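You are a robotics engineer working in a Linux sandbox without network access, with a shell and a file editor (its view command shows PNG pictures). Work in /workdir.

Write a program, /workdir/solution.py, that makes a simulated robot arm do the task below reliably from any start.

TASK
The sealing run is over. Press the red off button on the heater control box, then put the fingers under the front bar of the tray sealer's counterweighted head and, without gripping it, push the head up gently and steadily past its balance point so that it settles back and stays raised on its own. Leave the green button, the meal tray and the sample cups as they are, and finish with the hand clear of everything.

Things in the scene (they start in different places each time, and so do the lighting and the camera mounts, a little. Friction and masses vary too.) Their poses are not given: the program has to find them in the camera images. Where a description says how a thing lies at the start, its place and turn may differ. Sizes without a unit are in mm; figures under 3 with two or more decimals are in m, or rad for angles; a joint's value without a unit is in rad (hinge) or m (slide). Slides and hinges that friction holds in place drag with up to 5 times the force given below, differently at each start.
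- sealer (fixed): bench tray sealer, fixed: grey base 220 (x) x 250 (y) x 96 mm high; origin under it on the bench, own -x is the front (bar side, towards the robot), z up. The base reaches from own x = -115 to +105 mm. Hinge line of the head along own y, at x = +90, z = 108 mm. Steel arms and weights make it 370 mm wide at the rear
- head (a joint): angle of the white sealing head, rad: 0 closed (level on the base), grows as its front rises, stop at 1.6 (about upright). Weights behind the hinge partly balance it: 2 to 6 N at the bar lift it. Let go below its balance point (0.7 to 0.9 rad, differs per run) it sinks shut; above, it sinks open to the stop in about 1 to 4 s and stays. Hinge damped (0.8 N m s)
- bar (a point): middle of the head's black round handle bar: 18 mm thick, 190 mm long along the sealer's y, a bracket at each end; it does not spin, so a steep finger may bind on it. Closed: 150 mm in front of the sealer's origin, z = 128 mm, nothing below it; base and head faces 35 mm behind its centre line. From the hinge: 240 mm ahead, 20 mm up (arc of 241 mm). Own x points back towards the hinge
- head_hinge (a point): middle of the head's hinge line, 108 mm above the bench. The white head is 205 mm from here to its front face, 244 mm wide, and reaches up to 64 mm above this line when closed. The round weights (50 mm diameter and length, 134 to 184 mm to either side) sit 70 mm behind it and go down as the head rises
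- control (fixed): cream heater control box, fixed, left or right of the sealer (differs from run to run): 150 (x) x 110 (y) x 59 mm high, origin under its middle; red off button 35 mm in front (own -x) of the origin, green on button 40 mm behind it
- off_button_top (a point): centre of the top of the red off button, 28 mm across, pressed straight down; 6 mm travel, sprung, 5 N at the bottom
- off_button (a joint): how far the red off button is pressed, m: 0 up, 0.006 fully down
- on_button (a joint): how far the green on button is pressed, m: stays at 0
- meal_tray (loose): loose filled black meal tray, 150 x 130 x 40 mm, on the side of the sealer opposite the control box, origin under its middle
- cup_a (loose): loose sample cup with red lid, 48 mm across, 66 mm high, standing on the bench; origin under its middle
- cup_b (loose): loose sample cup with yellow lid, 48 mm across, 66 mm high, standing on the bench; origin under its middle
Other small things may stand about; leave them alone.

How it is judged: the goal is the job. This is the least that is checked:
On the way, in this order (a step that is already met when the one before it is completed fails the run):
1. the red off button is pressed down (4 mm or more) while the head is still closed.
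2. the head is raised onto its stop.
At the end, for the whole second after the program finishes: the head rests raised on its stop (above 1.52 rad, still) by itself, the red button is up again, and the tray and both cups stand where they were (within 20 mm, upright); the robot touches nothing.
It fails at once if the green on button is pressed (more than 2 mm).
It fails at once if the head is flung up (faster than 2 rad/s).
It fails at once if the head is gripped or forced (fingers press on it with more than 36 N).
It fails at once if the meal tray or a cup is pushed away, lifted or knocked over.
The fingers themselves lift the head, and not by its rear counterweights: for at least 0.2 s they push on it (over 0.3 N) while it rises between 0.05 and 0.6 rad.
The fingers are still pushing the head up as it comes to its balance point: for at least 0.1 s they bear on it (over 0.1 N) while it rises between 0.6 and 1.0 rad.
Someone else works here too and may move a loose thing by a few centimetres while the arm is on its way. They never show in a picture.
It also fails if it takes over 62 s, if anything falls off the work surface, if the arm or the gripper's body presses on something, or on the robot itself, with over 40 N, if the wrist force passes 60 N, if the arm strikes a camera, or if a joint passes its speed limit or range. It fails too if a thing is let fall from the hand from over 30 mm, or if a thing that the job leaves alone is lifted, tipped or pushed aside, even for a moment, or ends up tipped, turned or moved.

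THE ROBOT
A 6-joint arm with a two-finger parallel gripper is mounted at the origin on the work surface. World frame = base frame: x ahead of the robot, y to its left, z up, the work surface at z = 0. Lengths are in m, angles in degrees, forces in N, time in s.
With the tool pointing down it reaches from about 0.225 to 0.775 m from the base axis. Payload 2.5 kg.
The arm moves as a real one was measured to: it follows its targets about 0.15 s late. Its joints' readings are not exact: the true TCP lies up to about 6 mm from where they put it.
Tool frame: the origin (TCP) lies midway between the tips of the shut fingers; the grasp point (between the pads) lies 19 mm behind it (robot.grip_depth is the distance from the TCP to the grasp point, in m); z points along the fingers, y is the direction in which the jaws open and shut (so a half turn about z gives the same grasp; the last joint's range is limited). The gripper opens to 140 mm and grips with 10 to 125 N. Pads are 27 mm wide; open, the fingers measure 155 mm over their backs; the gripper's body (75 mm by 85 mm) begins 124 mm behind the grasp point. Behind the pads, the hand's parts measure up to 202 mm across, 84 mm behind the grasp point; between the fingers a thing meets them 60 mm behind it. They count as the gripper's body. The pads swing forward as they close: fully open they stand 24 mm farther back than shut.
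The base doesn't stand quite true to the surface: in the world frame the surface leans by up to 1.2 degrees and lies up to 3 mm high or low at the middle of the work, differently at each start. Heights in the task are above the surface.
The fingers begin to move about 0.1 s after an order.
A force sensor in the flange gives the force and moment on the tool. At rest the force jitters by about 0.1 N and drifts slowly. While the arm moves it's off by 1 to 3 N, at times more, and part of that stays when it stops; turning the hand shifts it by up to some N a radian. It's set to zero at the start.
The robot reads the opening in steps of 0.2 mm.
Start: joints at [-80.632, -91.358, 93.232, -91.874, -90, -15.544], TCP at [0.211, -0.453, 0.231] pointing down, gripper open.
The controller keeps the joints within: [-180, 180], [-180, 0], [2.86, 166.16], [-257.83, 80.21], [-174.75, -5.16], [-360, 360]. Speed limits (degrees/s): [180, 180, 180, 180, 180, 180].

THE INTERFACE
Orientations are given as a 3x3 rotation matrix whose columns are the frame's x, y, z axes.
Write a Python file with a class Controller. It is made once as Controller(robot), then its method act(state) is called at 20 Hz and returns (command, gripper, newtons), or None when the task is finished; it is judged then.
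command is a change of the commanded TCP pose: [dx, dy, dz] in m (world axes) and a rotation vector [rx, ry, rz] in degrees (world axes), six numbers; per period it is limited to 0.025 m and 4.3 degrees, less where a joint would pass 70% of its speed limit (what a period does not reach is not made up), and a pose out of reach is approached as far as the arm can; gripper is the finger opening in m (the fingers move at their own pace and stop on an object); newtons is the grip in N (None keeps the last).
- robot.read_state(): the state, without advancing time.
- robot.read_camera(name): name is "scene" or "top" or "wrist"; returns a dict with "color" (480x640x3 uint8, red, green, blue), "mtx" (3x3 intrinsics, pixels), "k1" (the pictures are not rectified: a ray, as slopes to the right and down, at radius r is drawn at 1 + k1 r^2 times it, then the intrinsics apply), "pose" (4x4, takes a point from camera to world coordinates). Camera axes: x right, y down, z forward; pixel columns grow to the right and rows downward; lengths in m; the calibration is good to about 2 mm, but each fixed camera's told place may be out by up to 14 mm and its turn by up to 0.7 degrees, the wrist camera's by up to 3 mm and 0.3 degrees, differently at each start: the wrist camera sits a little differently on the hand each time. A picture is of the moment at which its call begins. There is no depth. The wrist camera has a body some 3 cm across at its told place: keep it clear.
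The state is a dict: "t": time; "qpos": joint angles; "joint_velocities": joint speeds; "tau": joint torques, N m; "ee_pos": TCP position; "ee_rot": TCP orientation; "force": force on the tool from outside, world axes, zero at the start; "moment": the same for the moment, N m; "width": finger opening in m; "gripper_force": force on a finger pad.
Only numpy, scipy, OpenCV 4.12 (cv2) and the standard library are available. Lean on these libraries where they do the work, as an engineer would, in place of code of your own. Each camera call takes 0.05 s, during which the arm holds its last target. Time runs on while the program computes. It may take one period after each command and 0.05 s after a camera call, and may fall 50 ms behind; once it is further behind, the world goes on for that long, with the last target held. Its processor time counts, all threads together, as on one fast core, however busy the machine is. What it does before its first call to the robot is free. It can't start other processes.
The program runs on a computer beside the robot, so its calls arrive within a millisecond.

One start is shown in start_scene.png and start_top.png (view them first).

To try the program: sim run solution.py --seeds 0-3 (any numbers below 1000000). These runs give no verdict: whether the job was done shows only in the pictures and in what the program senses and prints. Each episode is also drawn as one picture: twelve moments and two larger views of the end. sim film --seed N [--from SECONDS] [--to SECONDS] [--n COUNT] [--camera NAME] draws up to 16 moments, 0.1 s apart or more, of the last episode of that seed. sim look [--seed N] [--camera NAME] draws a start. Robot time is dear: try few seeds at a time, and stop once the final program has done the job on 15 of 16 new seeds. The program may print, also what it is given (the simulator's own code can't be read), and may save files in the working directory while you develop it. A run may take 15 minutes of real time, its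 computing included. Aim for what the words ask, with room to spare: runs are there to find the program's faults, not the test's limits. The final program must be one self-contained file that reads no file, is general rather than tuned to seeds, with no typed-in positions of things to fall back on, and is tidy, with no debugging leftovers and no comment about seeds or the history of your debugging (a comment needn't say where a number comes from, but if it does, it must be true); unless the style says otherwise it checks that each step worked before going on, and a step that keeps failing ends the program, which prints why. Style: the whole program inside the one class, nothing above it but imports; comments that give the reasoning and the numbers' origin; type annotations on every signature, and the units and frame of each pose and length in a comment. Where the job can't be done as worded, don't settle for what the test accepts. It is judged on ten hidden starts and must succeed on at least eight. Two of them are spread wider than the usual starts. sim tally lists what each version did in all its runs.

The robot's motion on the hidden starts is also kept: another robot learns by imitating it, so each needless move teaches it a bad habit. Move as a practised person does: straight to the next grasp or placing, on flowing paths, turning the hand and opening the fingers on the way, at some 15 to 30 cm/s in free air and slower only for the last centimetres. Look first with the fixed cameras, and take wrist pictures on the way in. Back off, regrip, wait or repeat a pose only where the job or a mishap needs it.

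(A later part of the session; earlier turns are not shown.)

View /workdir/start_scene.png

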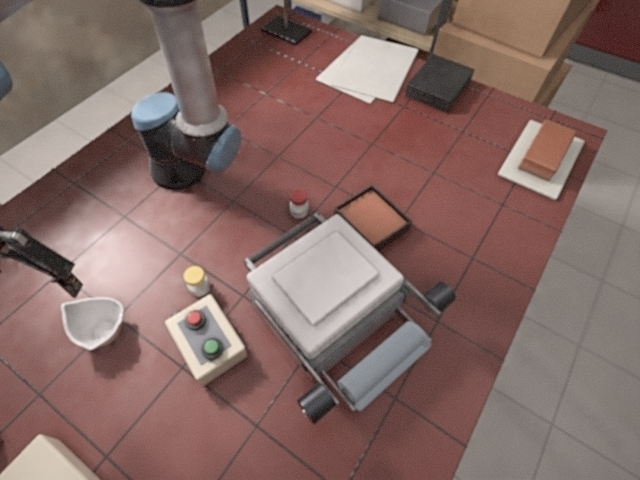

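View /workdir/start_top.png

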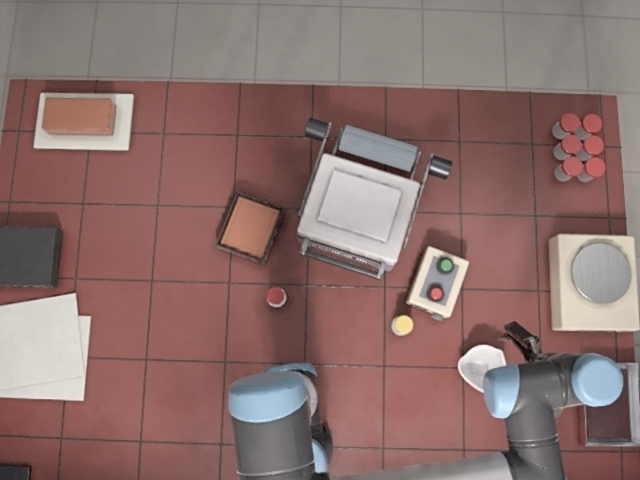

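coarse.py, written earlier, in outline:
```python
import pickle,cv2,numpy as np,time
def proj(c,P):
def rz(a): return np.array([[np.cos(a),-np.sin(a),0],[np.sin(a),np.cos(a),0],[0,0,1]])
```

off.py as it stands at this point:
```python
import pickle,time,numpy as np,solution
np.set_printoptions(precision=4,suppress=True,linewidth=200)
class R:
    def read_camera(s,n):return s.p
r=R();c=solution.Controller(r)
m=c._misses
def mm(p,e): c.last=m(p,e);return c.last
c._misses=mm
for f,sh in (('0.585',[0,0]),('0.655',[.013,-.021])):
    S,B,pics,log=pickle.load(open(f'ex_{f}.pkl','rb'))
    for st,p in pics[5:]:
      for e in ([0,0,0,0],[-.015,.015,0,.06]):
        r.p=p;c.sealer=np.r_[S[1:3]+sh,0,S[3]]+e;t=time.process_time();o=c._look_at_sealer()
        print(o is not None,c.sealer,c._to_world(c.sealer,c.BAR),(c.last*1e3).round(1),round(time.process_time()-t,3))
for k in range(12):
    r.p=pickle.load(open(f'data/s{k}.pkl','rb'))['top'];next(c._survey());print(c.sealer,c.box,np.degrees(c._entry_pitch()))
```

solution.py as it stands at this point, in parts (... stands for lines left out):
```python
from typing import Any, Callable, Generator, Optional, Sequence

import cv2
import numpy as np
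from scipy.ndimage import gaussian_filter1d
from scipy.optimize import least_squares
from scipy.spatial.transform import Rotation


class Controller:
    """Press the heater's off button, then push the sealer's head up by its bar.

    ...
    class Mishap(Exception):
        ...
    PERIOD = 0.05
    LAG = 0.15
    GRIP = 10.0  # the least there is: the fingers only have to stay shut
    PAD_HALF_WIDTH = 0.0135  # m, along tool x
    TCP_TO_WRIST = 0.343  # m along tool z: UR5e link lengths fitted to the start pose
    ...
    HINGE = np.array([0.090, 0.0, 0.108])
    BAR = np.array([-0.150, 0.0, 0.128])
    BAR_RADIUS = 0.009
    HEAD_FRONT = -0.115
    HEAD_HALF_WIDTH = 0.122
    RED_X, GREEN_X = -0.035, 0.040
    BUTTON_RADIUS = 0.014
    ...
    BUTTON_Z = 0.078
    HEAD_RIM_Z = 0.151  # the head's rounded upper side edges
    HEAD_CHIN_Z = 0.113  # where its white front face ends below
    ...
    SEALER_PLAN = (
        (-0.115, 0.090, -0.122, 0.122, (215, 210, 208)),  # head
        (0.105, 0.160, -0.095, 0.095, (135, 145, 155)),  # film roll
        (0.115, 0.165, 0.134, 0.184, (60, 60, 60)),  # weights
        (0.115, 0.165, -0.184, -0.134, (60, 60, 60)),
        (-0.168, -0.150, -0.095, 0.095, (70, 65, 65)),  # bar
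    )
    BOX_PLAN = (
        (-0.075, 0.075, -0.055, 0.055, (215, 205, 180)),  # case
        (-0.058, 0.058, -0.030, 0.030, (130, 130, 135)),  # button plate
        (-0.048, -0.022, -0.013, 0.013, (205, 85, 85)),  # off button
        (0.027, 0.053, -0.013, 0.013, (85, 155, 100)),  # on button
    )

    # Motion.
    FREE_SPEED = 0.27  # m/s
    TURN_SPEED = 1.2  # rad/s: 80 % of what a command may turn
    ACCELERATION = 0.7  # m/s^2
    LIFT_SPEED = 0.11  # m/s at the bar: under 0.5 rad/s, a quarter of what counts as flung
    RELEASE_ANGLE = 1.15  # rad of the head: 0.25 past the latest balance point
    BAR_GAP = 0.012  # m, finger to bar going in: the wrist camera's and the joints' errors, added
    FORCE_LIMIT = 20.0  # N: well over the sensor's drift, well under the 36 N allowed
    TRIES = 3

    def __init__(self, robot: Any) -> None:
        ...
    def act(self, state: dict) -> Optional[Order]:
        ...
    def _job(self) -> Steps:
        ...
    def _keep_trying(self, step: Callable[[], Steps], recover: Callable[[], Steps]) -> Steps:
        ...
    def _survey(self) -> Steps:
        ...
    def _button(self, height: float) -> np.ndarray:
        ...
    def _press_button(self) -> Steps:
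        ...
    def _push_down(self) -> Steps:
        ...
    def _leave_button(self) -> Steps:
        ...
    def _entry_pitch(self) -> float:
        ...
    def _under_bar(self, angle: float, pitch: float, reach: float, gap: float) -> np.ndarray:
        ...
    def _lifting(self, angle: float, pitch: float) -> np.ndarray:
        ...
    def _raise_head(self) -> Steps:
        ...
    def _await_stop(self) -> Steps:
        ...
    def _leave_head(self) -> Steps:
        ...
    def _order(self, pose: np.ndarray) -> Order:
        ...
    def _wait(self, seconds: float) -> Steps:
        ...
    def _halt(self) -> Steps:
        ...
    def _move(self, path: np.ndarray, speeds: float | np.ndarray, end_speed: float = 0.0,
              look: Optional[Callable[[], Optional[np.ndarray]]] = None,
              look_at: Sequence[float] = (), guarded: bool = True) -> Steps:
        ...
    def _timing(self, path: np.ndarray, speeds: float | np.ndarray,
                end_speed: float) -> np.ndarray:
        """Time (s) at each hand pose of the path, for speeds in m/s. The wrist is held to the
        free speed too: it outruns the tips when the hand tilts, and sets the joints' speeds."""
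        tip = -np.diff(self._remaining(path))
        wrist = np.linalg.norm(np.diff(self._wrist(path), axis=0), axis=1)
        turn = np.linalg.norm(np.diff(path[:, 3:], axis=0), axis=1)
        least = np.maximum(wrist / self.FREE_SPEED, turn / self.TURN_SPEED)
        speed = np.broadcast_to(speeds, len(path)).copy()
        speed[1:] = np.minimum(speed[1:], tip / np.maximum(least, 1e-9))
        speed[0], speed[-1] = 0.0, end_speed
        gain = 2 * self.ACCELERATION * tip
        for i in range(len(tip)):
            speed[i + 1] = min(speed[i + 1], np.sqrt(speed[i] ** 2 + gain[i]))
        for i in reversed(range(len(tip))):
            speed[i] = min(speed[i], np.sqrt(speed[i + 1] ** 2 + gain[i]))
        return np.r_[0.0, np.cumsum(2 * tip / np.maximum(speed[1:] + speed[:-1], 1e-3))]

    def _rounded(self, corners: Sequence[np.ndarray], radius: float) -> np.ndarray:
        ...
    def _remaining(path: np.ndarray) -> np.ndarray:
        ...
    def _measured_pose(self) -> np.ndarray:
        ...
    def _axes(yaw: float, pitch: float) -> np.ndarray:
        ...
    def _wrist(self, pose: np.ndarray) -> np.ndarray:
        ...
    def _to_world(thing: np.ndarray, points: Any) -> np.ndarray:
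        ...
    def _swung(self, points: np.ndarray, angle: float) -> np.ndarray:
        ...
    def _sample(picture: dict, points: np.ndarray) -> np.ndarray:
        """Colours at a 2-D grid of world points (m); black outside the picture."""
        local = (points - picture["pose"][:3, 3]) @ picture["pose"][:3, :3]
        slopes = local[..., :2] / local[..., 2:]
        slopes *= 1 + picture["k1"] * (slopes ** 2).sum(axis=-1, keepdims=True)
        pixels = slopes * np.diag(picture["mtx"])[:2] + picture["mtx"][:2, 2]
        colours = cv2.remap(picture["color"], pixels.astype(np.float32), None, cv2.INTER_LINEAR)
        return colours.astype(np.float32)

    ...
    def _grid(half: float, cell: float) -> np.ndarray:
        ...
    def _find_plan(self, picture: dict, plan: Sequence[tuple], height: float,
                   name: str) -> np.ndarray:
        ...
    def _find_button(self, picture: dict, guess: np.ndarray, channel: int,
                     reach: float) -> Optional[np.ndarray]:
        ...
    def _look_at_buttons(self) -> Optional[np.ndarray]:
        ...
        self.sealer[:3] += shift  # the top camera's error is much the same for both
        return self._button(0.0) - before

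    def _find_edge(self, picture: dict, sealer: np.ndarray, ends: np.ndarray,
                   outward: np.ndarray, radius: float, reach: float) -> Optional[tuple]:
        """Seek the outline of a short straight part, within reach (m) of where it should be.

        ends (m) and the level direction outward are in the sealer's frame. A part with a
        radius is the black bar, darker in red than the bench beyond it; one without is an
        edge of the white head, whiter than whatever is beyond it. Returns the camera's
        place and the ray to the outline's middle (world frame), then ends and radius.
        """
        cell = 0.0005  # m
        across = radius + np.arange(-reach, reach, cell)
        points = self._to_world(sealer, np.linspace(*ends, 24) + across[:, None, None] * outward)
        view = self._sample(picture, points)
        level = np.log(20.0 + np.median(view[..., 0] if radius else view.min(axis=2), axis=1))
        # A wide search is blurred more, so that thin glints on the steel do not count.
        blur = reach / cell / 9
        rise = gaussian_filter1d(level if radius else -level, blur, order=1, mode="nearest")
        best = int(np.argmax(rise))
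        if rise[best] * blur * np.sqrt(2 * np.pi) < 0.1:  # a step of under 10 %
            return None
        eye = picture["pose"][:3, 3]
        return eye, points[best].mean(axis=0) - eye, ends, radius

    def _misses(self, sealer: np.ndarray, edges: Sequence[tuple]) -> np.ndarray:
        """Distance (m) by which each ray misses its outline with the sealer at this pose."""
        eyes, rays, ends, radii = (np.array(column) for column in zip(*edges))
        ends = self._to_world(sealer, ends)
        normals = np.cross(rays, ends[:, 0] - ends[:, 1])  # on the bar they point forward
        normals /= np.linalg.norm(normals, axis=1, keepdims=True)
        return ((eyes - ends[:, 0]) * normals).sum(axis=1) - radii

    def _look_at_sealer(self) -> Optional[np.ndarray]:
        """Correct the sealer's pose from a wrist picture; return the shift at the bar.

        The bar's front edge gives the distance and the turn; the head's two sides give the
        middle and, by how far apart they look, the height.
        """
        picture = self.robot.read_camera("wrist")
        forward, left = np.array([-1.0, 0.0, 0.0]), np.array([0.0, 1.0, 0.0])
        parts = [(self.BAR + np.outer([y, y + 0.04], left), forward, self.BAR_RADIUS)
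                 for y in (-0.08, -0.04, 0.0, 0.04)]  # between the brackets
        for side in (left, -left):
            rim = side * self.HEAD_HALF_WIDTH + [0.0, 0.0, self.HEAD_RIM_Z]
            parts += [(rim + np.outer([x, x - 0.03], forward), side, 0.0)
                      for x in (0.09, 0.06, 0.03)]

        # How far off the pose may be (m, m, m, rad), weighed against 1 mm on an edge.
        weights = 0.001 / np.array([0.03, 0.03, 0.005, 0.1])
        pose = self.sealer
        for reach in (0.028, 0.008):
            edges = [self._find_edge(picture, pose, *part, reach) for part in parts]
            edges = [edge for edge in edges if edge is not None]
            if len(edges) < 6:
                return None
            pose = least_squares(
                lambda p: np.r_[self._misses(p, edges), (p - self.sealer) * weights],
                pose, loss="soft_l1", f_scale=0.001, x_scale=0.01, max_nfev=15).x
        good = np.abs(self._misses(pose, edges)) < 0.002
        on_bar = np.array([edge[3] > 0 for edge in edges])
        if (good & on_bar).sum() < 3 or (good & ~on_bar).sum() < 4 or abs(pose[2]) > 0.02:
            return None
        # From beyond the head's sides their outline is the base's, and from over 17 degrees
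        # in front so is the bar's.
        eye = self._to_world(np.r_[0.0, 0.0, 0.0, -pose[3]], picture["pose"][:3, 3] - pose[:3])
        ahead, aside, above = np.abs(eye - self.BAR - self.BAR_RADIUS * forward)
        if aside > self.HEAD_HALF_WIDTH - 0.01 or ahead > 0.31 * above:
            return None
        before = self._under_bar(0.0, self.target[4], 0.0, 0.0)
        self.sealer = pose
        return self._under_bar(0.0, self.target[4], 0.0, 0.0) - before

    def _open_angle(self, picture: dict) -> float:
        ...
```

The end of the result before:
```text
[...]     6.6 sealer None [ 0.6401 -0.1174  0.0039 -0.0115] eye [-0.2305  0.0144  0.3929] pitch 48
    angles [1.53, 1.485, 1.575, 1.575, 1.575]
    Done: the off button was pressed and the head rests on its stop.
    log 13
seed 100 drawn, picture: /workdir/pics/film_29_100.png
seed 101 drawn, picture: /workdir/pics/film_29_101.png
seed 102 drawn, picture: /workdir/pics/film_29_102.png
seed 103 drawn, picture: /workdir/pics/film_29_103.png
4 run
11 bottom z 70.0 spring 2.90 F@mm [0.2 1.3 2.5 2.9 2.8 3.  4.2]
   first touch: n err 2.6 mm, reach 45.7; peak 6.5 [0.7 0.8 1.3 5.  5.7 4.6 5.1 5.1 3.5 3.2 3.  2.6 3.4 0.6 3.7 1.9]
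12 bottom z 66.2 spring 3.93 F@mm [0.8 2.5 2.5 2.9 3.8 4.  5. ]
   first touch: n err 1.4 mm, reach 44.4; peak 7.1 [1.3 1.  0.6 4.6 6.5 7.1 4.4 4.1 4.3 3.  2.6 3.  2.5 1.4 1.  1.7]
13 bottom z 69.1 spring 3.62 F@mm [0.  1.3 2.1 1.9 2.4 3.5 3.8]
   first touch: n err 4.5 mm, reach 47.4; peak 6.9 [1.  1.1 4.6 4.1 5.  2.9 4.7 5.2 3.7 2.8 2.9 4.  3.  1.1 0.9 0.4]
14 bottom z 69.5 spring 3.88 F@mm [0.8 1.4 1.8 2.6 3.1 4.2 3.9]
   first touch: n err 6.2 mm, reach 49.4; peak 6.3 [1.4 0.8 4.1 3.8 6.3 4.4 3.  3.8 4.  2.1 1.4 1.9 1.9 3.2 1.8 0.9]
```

```bash
cd /workdir; cat > ed.py <<'E'
import pickle,sys,numpy as np,solution,cv2
from coarse import proj
np.set_printoptions(precision=1,suppress=True,linewidth=220)
class R:
    def read_camera(s,n):return s.p
r=R();c=solution.Controller(r);m=c._misses
def mm(p,e): c.last=(m(p,e),e,p);return c.last[0]
c._misses=mm;ims=[]
for k in sys.argv[1:]:
    pics,log,S,B=pickle.load(open(f'logs/{k}.pkl','rb'))
    for st,n,p,s,b in pics[3:5]:
        r.p=p;c.sealer=s.copy();o=c._look_at_sealer();print(k,o is not None,c.last[2]*1e3,c.last[0]*1e3)
        im=cv2.resize(p['color'][:300,:,::-1],None,fx=1.5,fy=1.5)
        for e in c.last[1]: cv2.circle(im,(proj(p,e[0]+e[1])*1.5).round().astype(int),3,(0,255,0),-1)
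        ims.append(im)
cv2.imwrite('pics/e.png',np.vstack([np.hstack(ims[i:i+2]) for i in range(0,len(ims),2)]))
E
python3 ed.py 11 12 13 14
```

View /workdir/pics/e.png

```text
11 True [ 595.8  -31.7    0.1 -166.7] [-0.1  0.2  0.  -0.2 -0.3  0.   0.3 -0.2  0.2  0. ]
11 True [ 594.   -35.1    4.7 -166.2] [ 0.1  0.  -0.  -0.1 -0.2  0.2  0.2 -0.  -0.  -0.1]
12 True [ 570.8  -84.    14.  -237.8] [ 0.   0.  -0.  -0.   0.1  0.1  0.1 -0.1 -0.1 -0.1]
12 True [ 570.9  -85.4   -3.2 -240.5] [ 0.  -0.1  0.1 -0.   0.  -0.1 -0.2 -0.1  0.2  0.1]
13 True [ 640.1 -117.4    3.9  -11.5] [-0.2  0.5  1.1 -4.7 -0.5  0.2  0.4 -0.5  0.1  0.3]
13 False [ 642.4 -121.7   -1.   -46.7] [ 0.5  2.3 -2.3 -0.5 -1.4 -0.   0.9 -1.1  0.2  1.1]
14 True [659.  118.5   2.1 176.1] [-0.  -0.3 -1.   5.1  0.7  0.3 -1.4  0.1 -0.2 -0. ]
14 False [680.8 121.9   1.8 160.4] [-0.4  0.2  0.3 -0.1  0.5  0.1 -0.7 -0.2  0.3]
```

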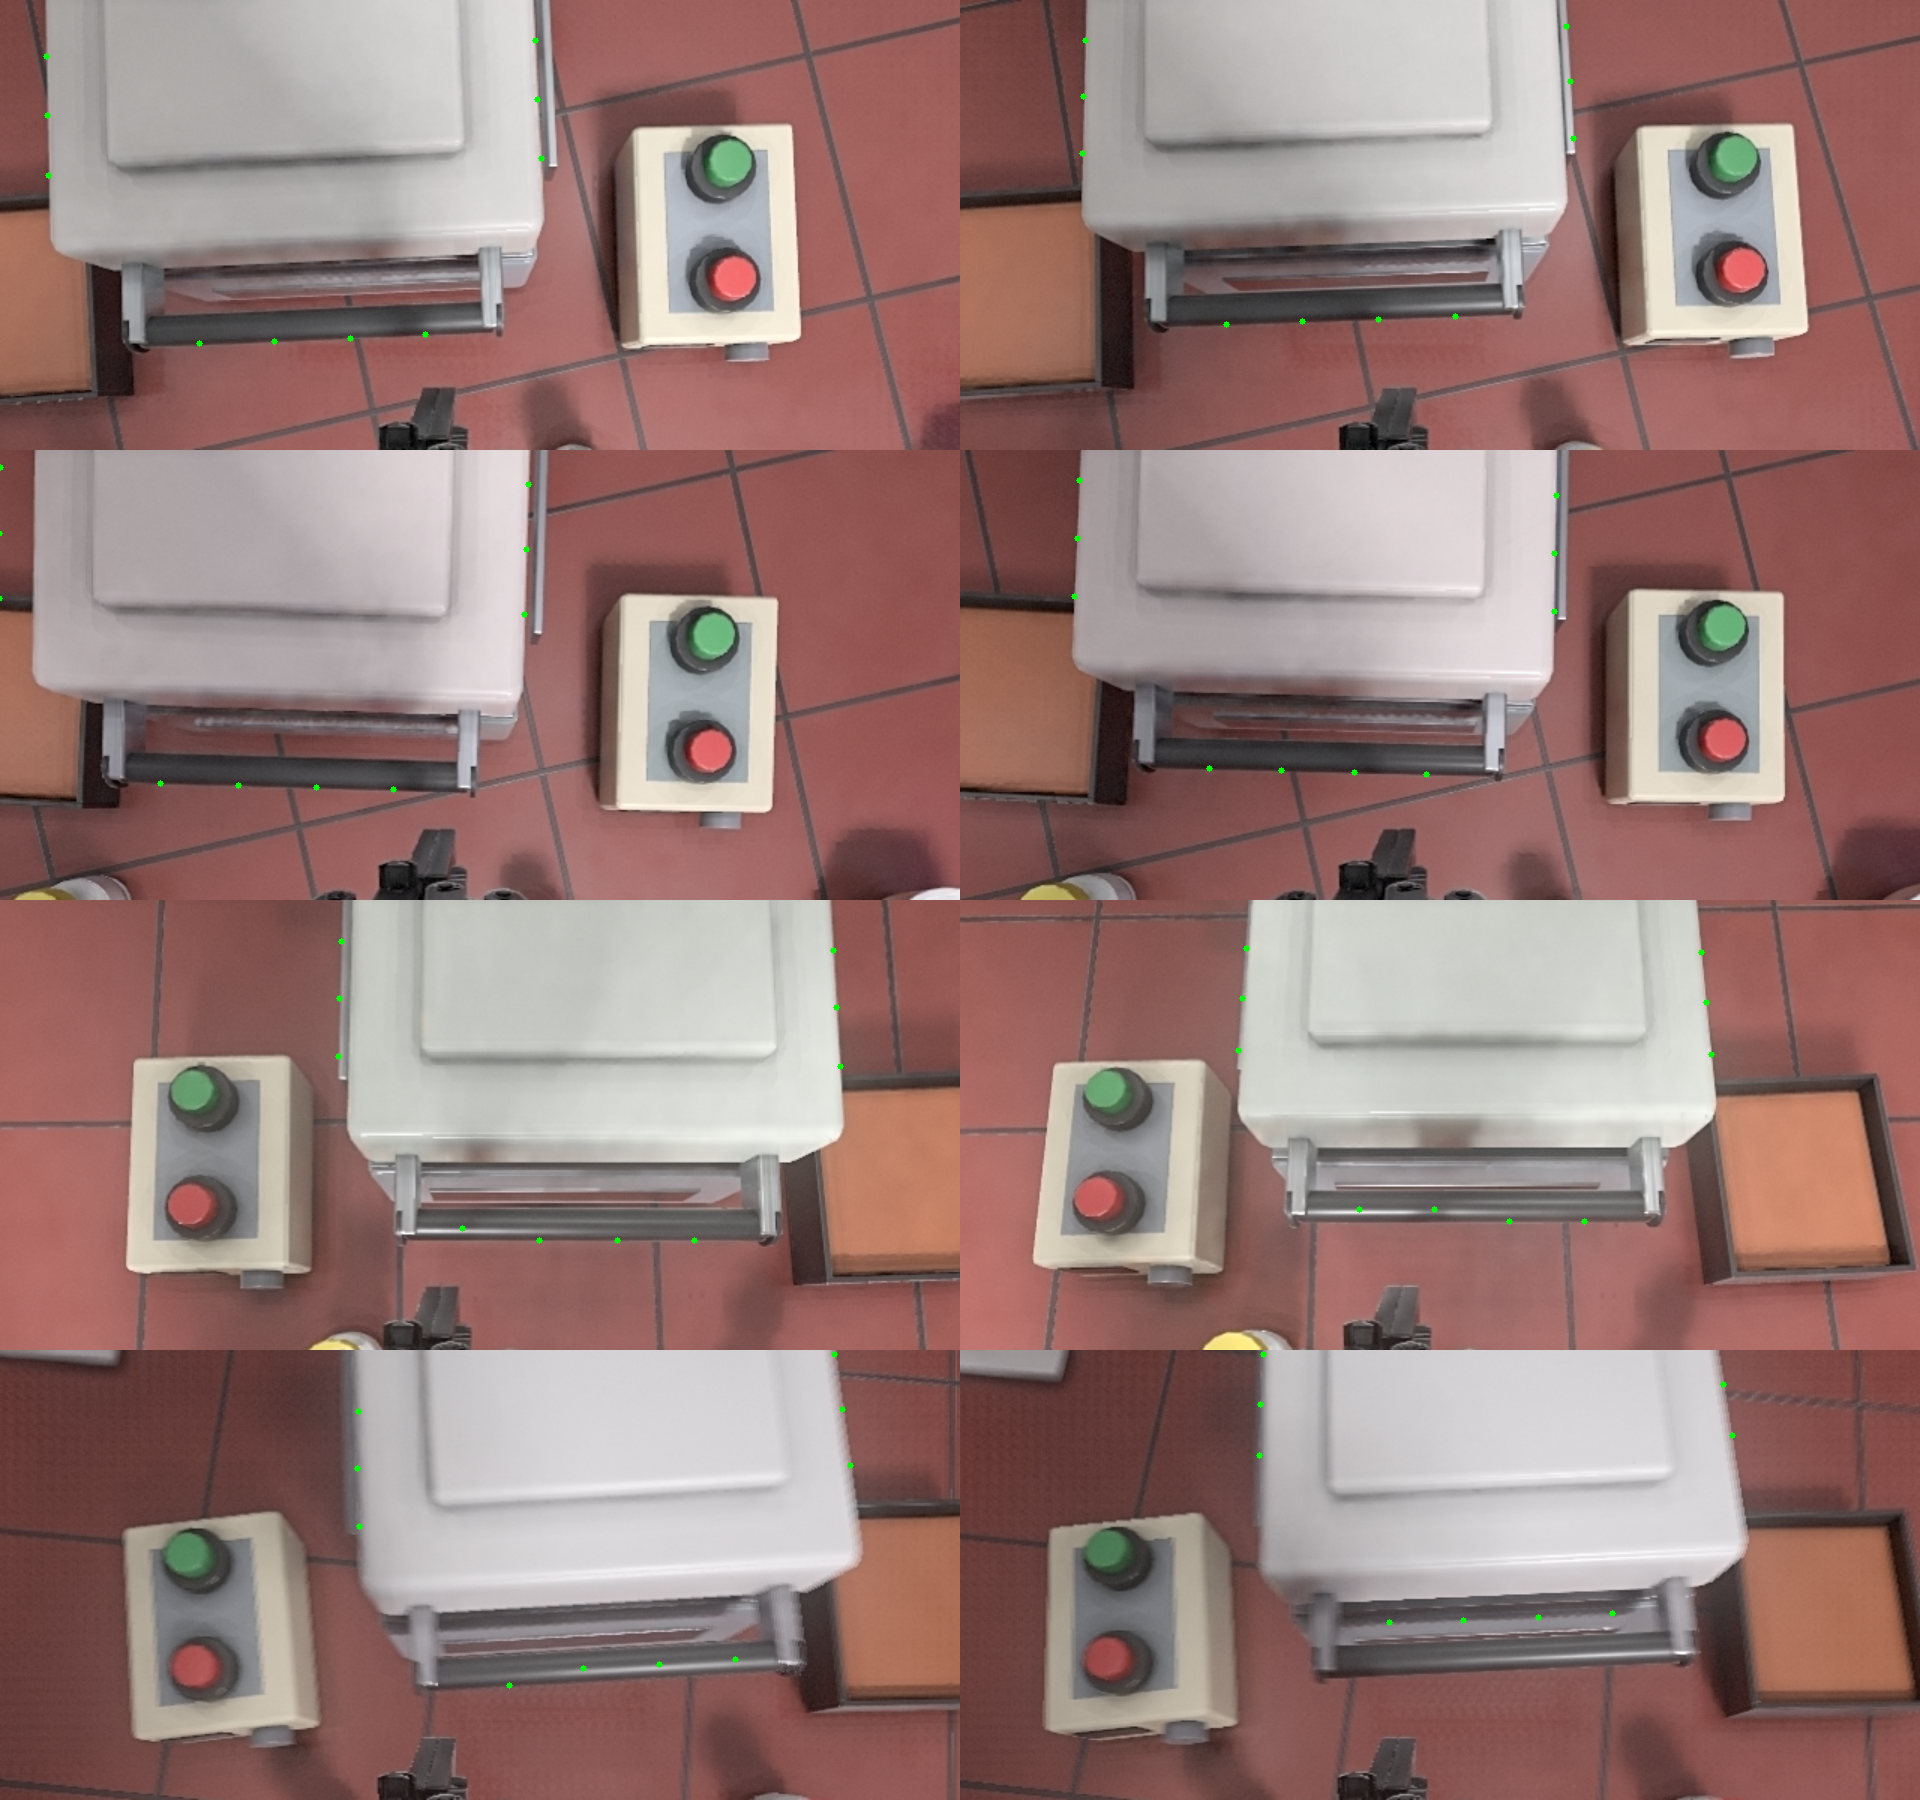

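```bash
cd /workdir; python3 - <<'E'
s=open('solution.py').read()
def rep(a,b):
    global s
    assert s.count(a)==1,a
    s=s.replace(a,b)
def block(a,b,new):
    global s
    i=s.index(a);j=s.index(b,i);s=s[:i]+new+s[j:]
block("        ends (m) and the level direction","    def _misses",'''        ends (m) and the level direction outward are in the sealer's frame. A part with a
        radius is the bar; one without is a side of the head. Returns the camera's place and
        the ray to the outline's middle (m, world frame), then ends and radius.
        """
        cell = 0.0005  # m
        # Cells averaged inside and outside the outline. Only the bar's front edge has a bar's
        # width of black behind it and 30 mm of bench before it.
        inner, outer = (30, 60) if radius else (10, 10)
        across = radius + np.arange(-reach - inner * cell, reach + outer * cell, cell)
        points = self._to_world(sealer, np.linspace(*ends, 24) + across[:, None, None] * outward)
        view = self._sample(picture, points)
        # The bench is redder than the bar, even than a glint on it, and less white than the head.
        level = view[..., 0] - 0.8 * view[..., 1] if radius else -view.min(axis=2)
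        step = np.r_[np.full(inner, -1 / inner), np.full(outer, 1 / outer)]
        rise = np.correlate(np.median(level, axis=1), step, "valid")
        best = int(np.argmax(rise))
        if rise[best] < 15.0:  # grey levels
            return None
        eye = picture["pose"][:3, 3]
        return eye, points[best + inner].mean(axis=0) - eye, ends, radius

''')
rep('''            parts += [(rim + np.outer([x, x - 0.03], forward), side, 0.0)
                      for x in (0.09, 0.06, 0.03)]''','''            parts += [(rim + np.outer([x, x - 0.02], forward), side, 0.0)
                      for x in (0.105, 0.085)]  # ahead of the steel arms''')
rep("if len(edges) < 6:","if len(edges) < 5:")
rep("(good & ~on_bar).sum() < 4","(good & ~on_bar).sum() < 3")
rep("from scipy.ndimage import gaussian_filter1d\n","")
rep("; black outside the picture.","; the picture's border is repeated.")
rep("None, cv2.INTER_LINEAR)\n","None, cv2.INTER_LINEAR,\n                            borderMode=cv2.BORDER_REPLICATE)\n")
rep('''        turn = np.linalg.norm(np.diff(path[:, 3:], axis=0), axis=1)
        least = np.maximum(wrist / self.FREE_SPEED, turn / self.TURN_SPEED)
''','''        yaw, pitch = np.abs(np.diff(path[:, 3:], axis=0)).T
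        least = np.max([wrist / self.FREE_SPEED, yaw / self.TURN_SPEED,
                        pitch / self.TILT_SPEED], axis=0)
''')
rep("    ACCELERATION =","    TILT_SPEED = 0.5  # rad/s: near the base the fourth joint turns several times as fast\n    ACCELERATION =")
open('solution.py','w').write(s)
E
python3 ed.py 0 4 5 6 7 9 ; python3 ed.py 11 12 13 14; python3 off.py;  python3 feas.py | cut -c1-90 | sort -k15 | awk '{print}' | grep -E " -0.6 |74 0 0"
```

View /workdir/pics/e.png

```text
0 False [668.7 -30.2   0.  189.8] [ 0.   0.  -0.  -0.  -0.2  0.2]
0 True [668.8 -28.8  -1.9 187.9] [ 0.   0.  -0.  -0.   0.3 -0.1 -0.6  0.4]
4 True [ 568.   -51.9    5.4 -288.2] [ 0.  -0.2  0.2 -0.  -0.   0.3 -0.  -0.1]
4 True [ 568.4  -51.6    4.5 -290.1] [ 0.   0.  -0.  -0.  -0.1 -0.1 -0.2  0.3]
5 True [592.8 108.2   2.  290.2] [ 0.  0. -0. -0.  0.  0. -0. -0.]
5 True [591.9 108.1   2.3 287.1] [-0.   0.2 -0.2  0.  -0.   0.  -0.   0. ]
6 True [ 586.9   55.7    6.9 -183.1] [-0.1 -0.   0.   0.1  1.2 -0.8 -0.3  0.1]
6 True [ 585.9   56.9    6.4 -178.5] [-0.2  0.2  0.2 -0.2 -0.  -0.   0.   0. ]
7 True [ 588.3   55.4    6.2 -182.7] [ 0.  -0.2 -0.   0.2  1.3 -0.8 -0.2  0. ]
7 True [ 587.7   56.1    5.6 -184.8] [-0.2  0.2  0.1 -0.   0.7 -1.3 -0.1  0.3]
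9 True [ 568.1  -52.     5.4 -289.4] [ 0.1 -0.1 -0.2  0.2 -0.1  0.3 -0.  -0.1]
9 True [ 568.3  -51.8    4.4 -290.3] [ 0.1  0.  -0.  -0.1 -0.  -0.1 -0.4  0.5]
11 True [ 596.   -31.2   -0.5 -160.3] [-0.1  0.2  0.  -0.1 -0.2  0.2 -0.2  0.2]
11 False [ 595.1  -33.6    1.8 -167. ] [-0.1 -0.   0.   0.1  0.   0.   2.1 -3.2]
12 True [ 570.7  -85.5   -2.  -238.3] [ 0.   0.  -0.  -0.  -0.1 -0.1  0.   0. ]
12 True [ 570.8  -85.2   -3.  -238.4] [ 0.1  0.1 -0.4  0.2 -0.1 -0.1  0.1  0.1]
13 False [ 640.1 -118.7    1.1    2.7] [ 0.1  0.  -0.  -0.1 -2.1  2.7  0.  -0. ]
13 True [ 639.2 -119.9   -1.2   -0.6] [ 0.2 -0.2 -0.1  0.  -0.6  0.4  0.1  0.1]
14 True [653.1 117.1   1.9 166.5] [-0.2  0.1 -0.1  0.2  0.3 -0.3  0.2 -0.3]
14 True [652.7 117.9   1.2 168.9] [-0.2  0.4 -0.1 -0.1 -0.  -0.  -0.2  0.2]
False [0.585  0.105  0.     0.3142] [0.4423 0.0586 0.128 ] [-0.1 -0.   0.   0.1  0.5 -0.5] 0.065
False [0.57   0.12   0.     0.3742] [0.4304 0.0652 0.128 ] [-0.1 -0.   0.   0.1  4.7 -6.8] 0.066
True [0.594  0.1084 0.0023 0.2928] [0.4504 0.0651 0.1303] [-0.  -0.   0.   0.   0.3 -0.2 -0.1 -0.1] 0.047
True [0.5939 0.1084 0.0023 0.2931] [0.4503 0.0651 0.1303] [-0.1  0.2  0.  -0.2 -0.2  0.2 -0.  -0.1] 0.081
True [0.593  0.1078 0.0018 0.2878] [0.4492 0.0652 0.1298] [-0.  -0.1  0.3 -0.2  0.1  0.  -0.2  0.2] 0.058
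True [0.593  0.108  0.002  0.2872] [0.4492 0.0655 0.13  ] [-0.1 -0.   0.5 -0.4  0.   0.1 -0.1 -0. ] 0.07
True [0.5912 0.108  0.0018 0.2866] [0.4473 0.0656 0.1298] [-0.1  0.1  0.2 -0.2  0.   0.1 -0.1 -0. ] 0.055
True [0.591  0.1084 0.0021 0.2909] [0.4473 0.0654 0.1301] [ 0.   0.  -0.  -0.   0.3 -0.2 -0.  -0.1] 0.067
False [0.585  0.105  0.     0.3142] [0.4423 0.0586 0.128 ] [-0.1  0.3 -0.1 -0.1 -0.2  0.3 -0.  -0. ] 0.049
False [0.57   0.12   0.     0.3742] [0.4304 0.0652 0.128 ] [ 0.   0.2 -0.2 -0.   0.   0.1 -0.1 -0. ] 0.072
False [ 0.668  -0.031   0.      0.2094] [ 0.5213 -0.0622  0.128 ] [-0.  -0.   0.   0.   0.2 -0.2] 0.059
False [ 0.653  -0.016   0.      0.2694] [ 0.5084 -0.0559  0.128 ] [ 0.2 -0.  -0.2  0.1 -0.1  0.1] 0.063
False [ 0.668  -0.031   0.      0.2094] [ 0.5213 -0.0622  0.128 ] [-0.  -0.   0.   0.   0.2 -0.2 -0.  -0. ] 0.055
False [ 0.653  -0.016   0.      0.2694] [ 0.5084 -0.0559  0.128 ] [ 0.2 -0.2 -0.1  0.1  0.2 -0.2 -0.   0. ] 0.076
True [ 0.6692 -0.0293 -0.0027  0.1871] [ 0.5219 -0.0572  0.1253] [ 0.1  0.  -0.  -0.1 -0.1 -0.1 -0.4  0.6] 0.058
True [ 0.6693 -0.0295 -0.0026  0.1867] [ 0.5219 -0.0573  0.1254] [ 0.2 -0.1  0.1 -0.2 -0.1 -0.  -0.7  0.9] 0.073
True [ 0.67   -0.0304 -0.0022  0.1851] [ 0.5226 -0.058   0.1258] [ 0.3 -0.2 -0.2  0.2 -0.1 -0.1  0.1  0.1] 0.055
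True [ 0.6701 -0.0305 -0.0025  0.1853] [ 0.5227 -0.0581  0.1255] [ 0.2 -0.2 -0.1 -0.  -0.1 -0.  -0.2  0.3] 0.068
False [ 0.668  -0.031   0.      0.2094] [ 0.5213 -0.0622  0.128 ] [ 0.5 -0.6  0.1 -0.  -0.1  0.  -0.3  0.3] 0.064
False [ 0.653  -0.016   0.      0.2694] [ 0.5084 -0.0559  0.128 ] [ 0.5 -0.5 -0.2  0.2 -0.1  0.  -0.   0.1] 0.083
[ 0.61    0.02    0.     -0.1047] [ 0.475  -0.205   0.     -0.1047] 49.0
[ 0.655  -0.01    0.      0.2094] [ 0.6    -0.28    0.      0.1047] 48.00000000000001
[ 0.665   0.005   0.     -0.4189] [ 0.46   -0.165   0.     -0.5236] 48.00000000000001
[0.61   0.05   0.     0.3142] [ 0.585  -0.22    0.      0.2094] 48.00000000000001
[ 0.6     0.      0.     -0.2094] [ 0.455  -0.215   0.     -0.3142] 48.00000000000001
[0.585  0.105  0.     0.3142] [0.41   0.31   0.     0.2094] 53.0
[ 0.585   0.05    0.     -0.2094] [ 0.54    0.31    0.     -0.2094] 48.00000000000001
[ 0.57   -0.06    0.     -0.3142] [ 0.405  -0.265   0.     -0.2094] 55.0
[ 0.625  -0.07    0.     -0.3142] [ 0.61    0.19    0.     -0.3142] 48.00000000000001
[ 0.61   -0.055   0.      0.2094] [0.475  0.175  0.     0.2094] 48.00000000000001
[ 0.645  -0.025   0.     -0.3142] [ 0.475  -0.225   0.     -0.2094] 48.00000000000001
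[ 0.635  -0.03    0.     -0.2094] [ 0.58    0.235   0.     -0.3142] 48.00000000000001
0.6 -0.13 -0.6 1 pitch 48 t 11.4 err 9e-13 clear 0.072 v [0.2  0.25 0.29 0.52 0.1  0.14] [
0.74 0.13 -0.6 -1 pitch 48 t 10.7 err 5e-14 clear 0.057 v [0.24 0.13 0.25 0.33 0.2  0.17] 
0.74 -0.13 -0.6 -1 pitch 48 t 10.0 err 2e-13 clear 0.070 v [0.22 0.16 0.28 0.46 0.15 0.18]
0.6 0.13 -0.6 -1 pitch 48 t 10.5 err 3e-13 clear 0.054 v [0.33 0.18 0.25 0.3  0.22 0.25] [
0.74 0 0 -1 pitch 48 t 10.4 err 6e-13 clear 0.076 v [0.18 0.19 0.29 0.5  0.08 0.11] [-105.
0.74 0 0 1 pitch 48 t 11.7 err 6e-13 clear 0.076 v [0.23 0.2  0.29 0.5  0.14 0.2 ] [-105. 
0.74 0.13 -0.6 1 pitch 48 t 12.5 err 1e-01 clear 0.057 v [ 0.21 40.26 80.38 40.13  0.18  0
0.6 -0.13 -0.6 -1 pitch 48 t 9.6 err 2e-12 clear 0.071 v [0.32 0.22 0.24 0.52 0.18 0.28] [
0.53 0.13 -0.6 1 pitch 48 t 12.1 err 4e-14 clear 0.052 v [0.24 0.22 0.27 0.27 0.21 0.19] [
0.53 0.13 -0.6 -1 pitch 48 t 10.4 err 9e-13 clear 0.052 v [0.37 0.22 0.27 0.28 0.22 0.32] 
0.53 -0.13 -0.6 -1 pitch 48 t 9.4 err 3e-11 clear 0.046 v [0.43 0.22 0.27 0.53 0.2  0.38] 
0.6 0.13 -0.6 1 pitch 48 t 12.2 err 2e-13 clear 0.054 v [0.23 0.24 0.34 0.3  0.2  0.18] [-
0.74 -0.13 -0.6 1 pitch 48 t 11.7 err 1e-12 clear 0.071 v [0.19 0.25 0.37 0.46 0.1  0.13] 
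0.53 -0.13 -0.6 1 pitch 48 t 11.3 err 2e-12 clear 0.046 v [0.22 0.31 0.27 0.53 0.09 0.15]
```

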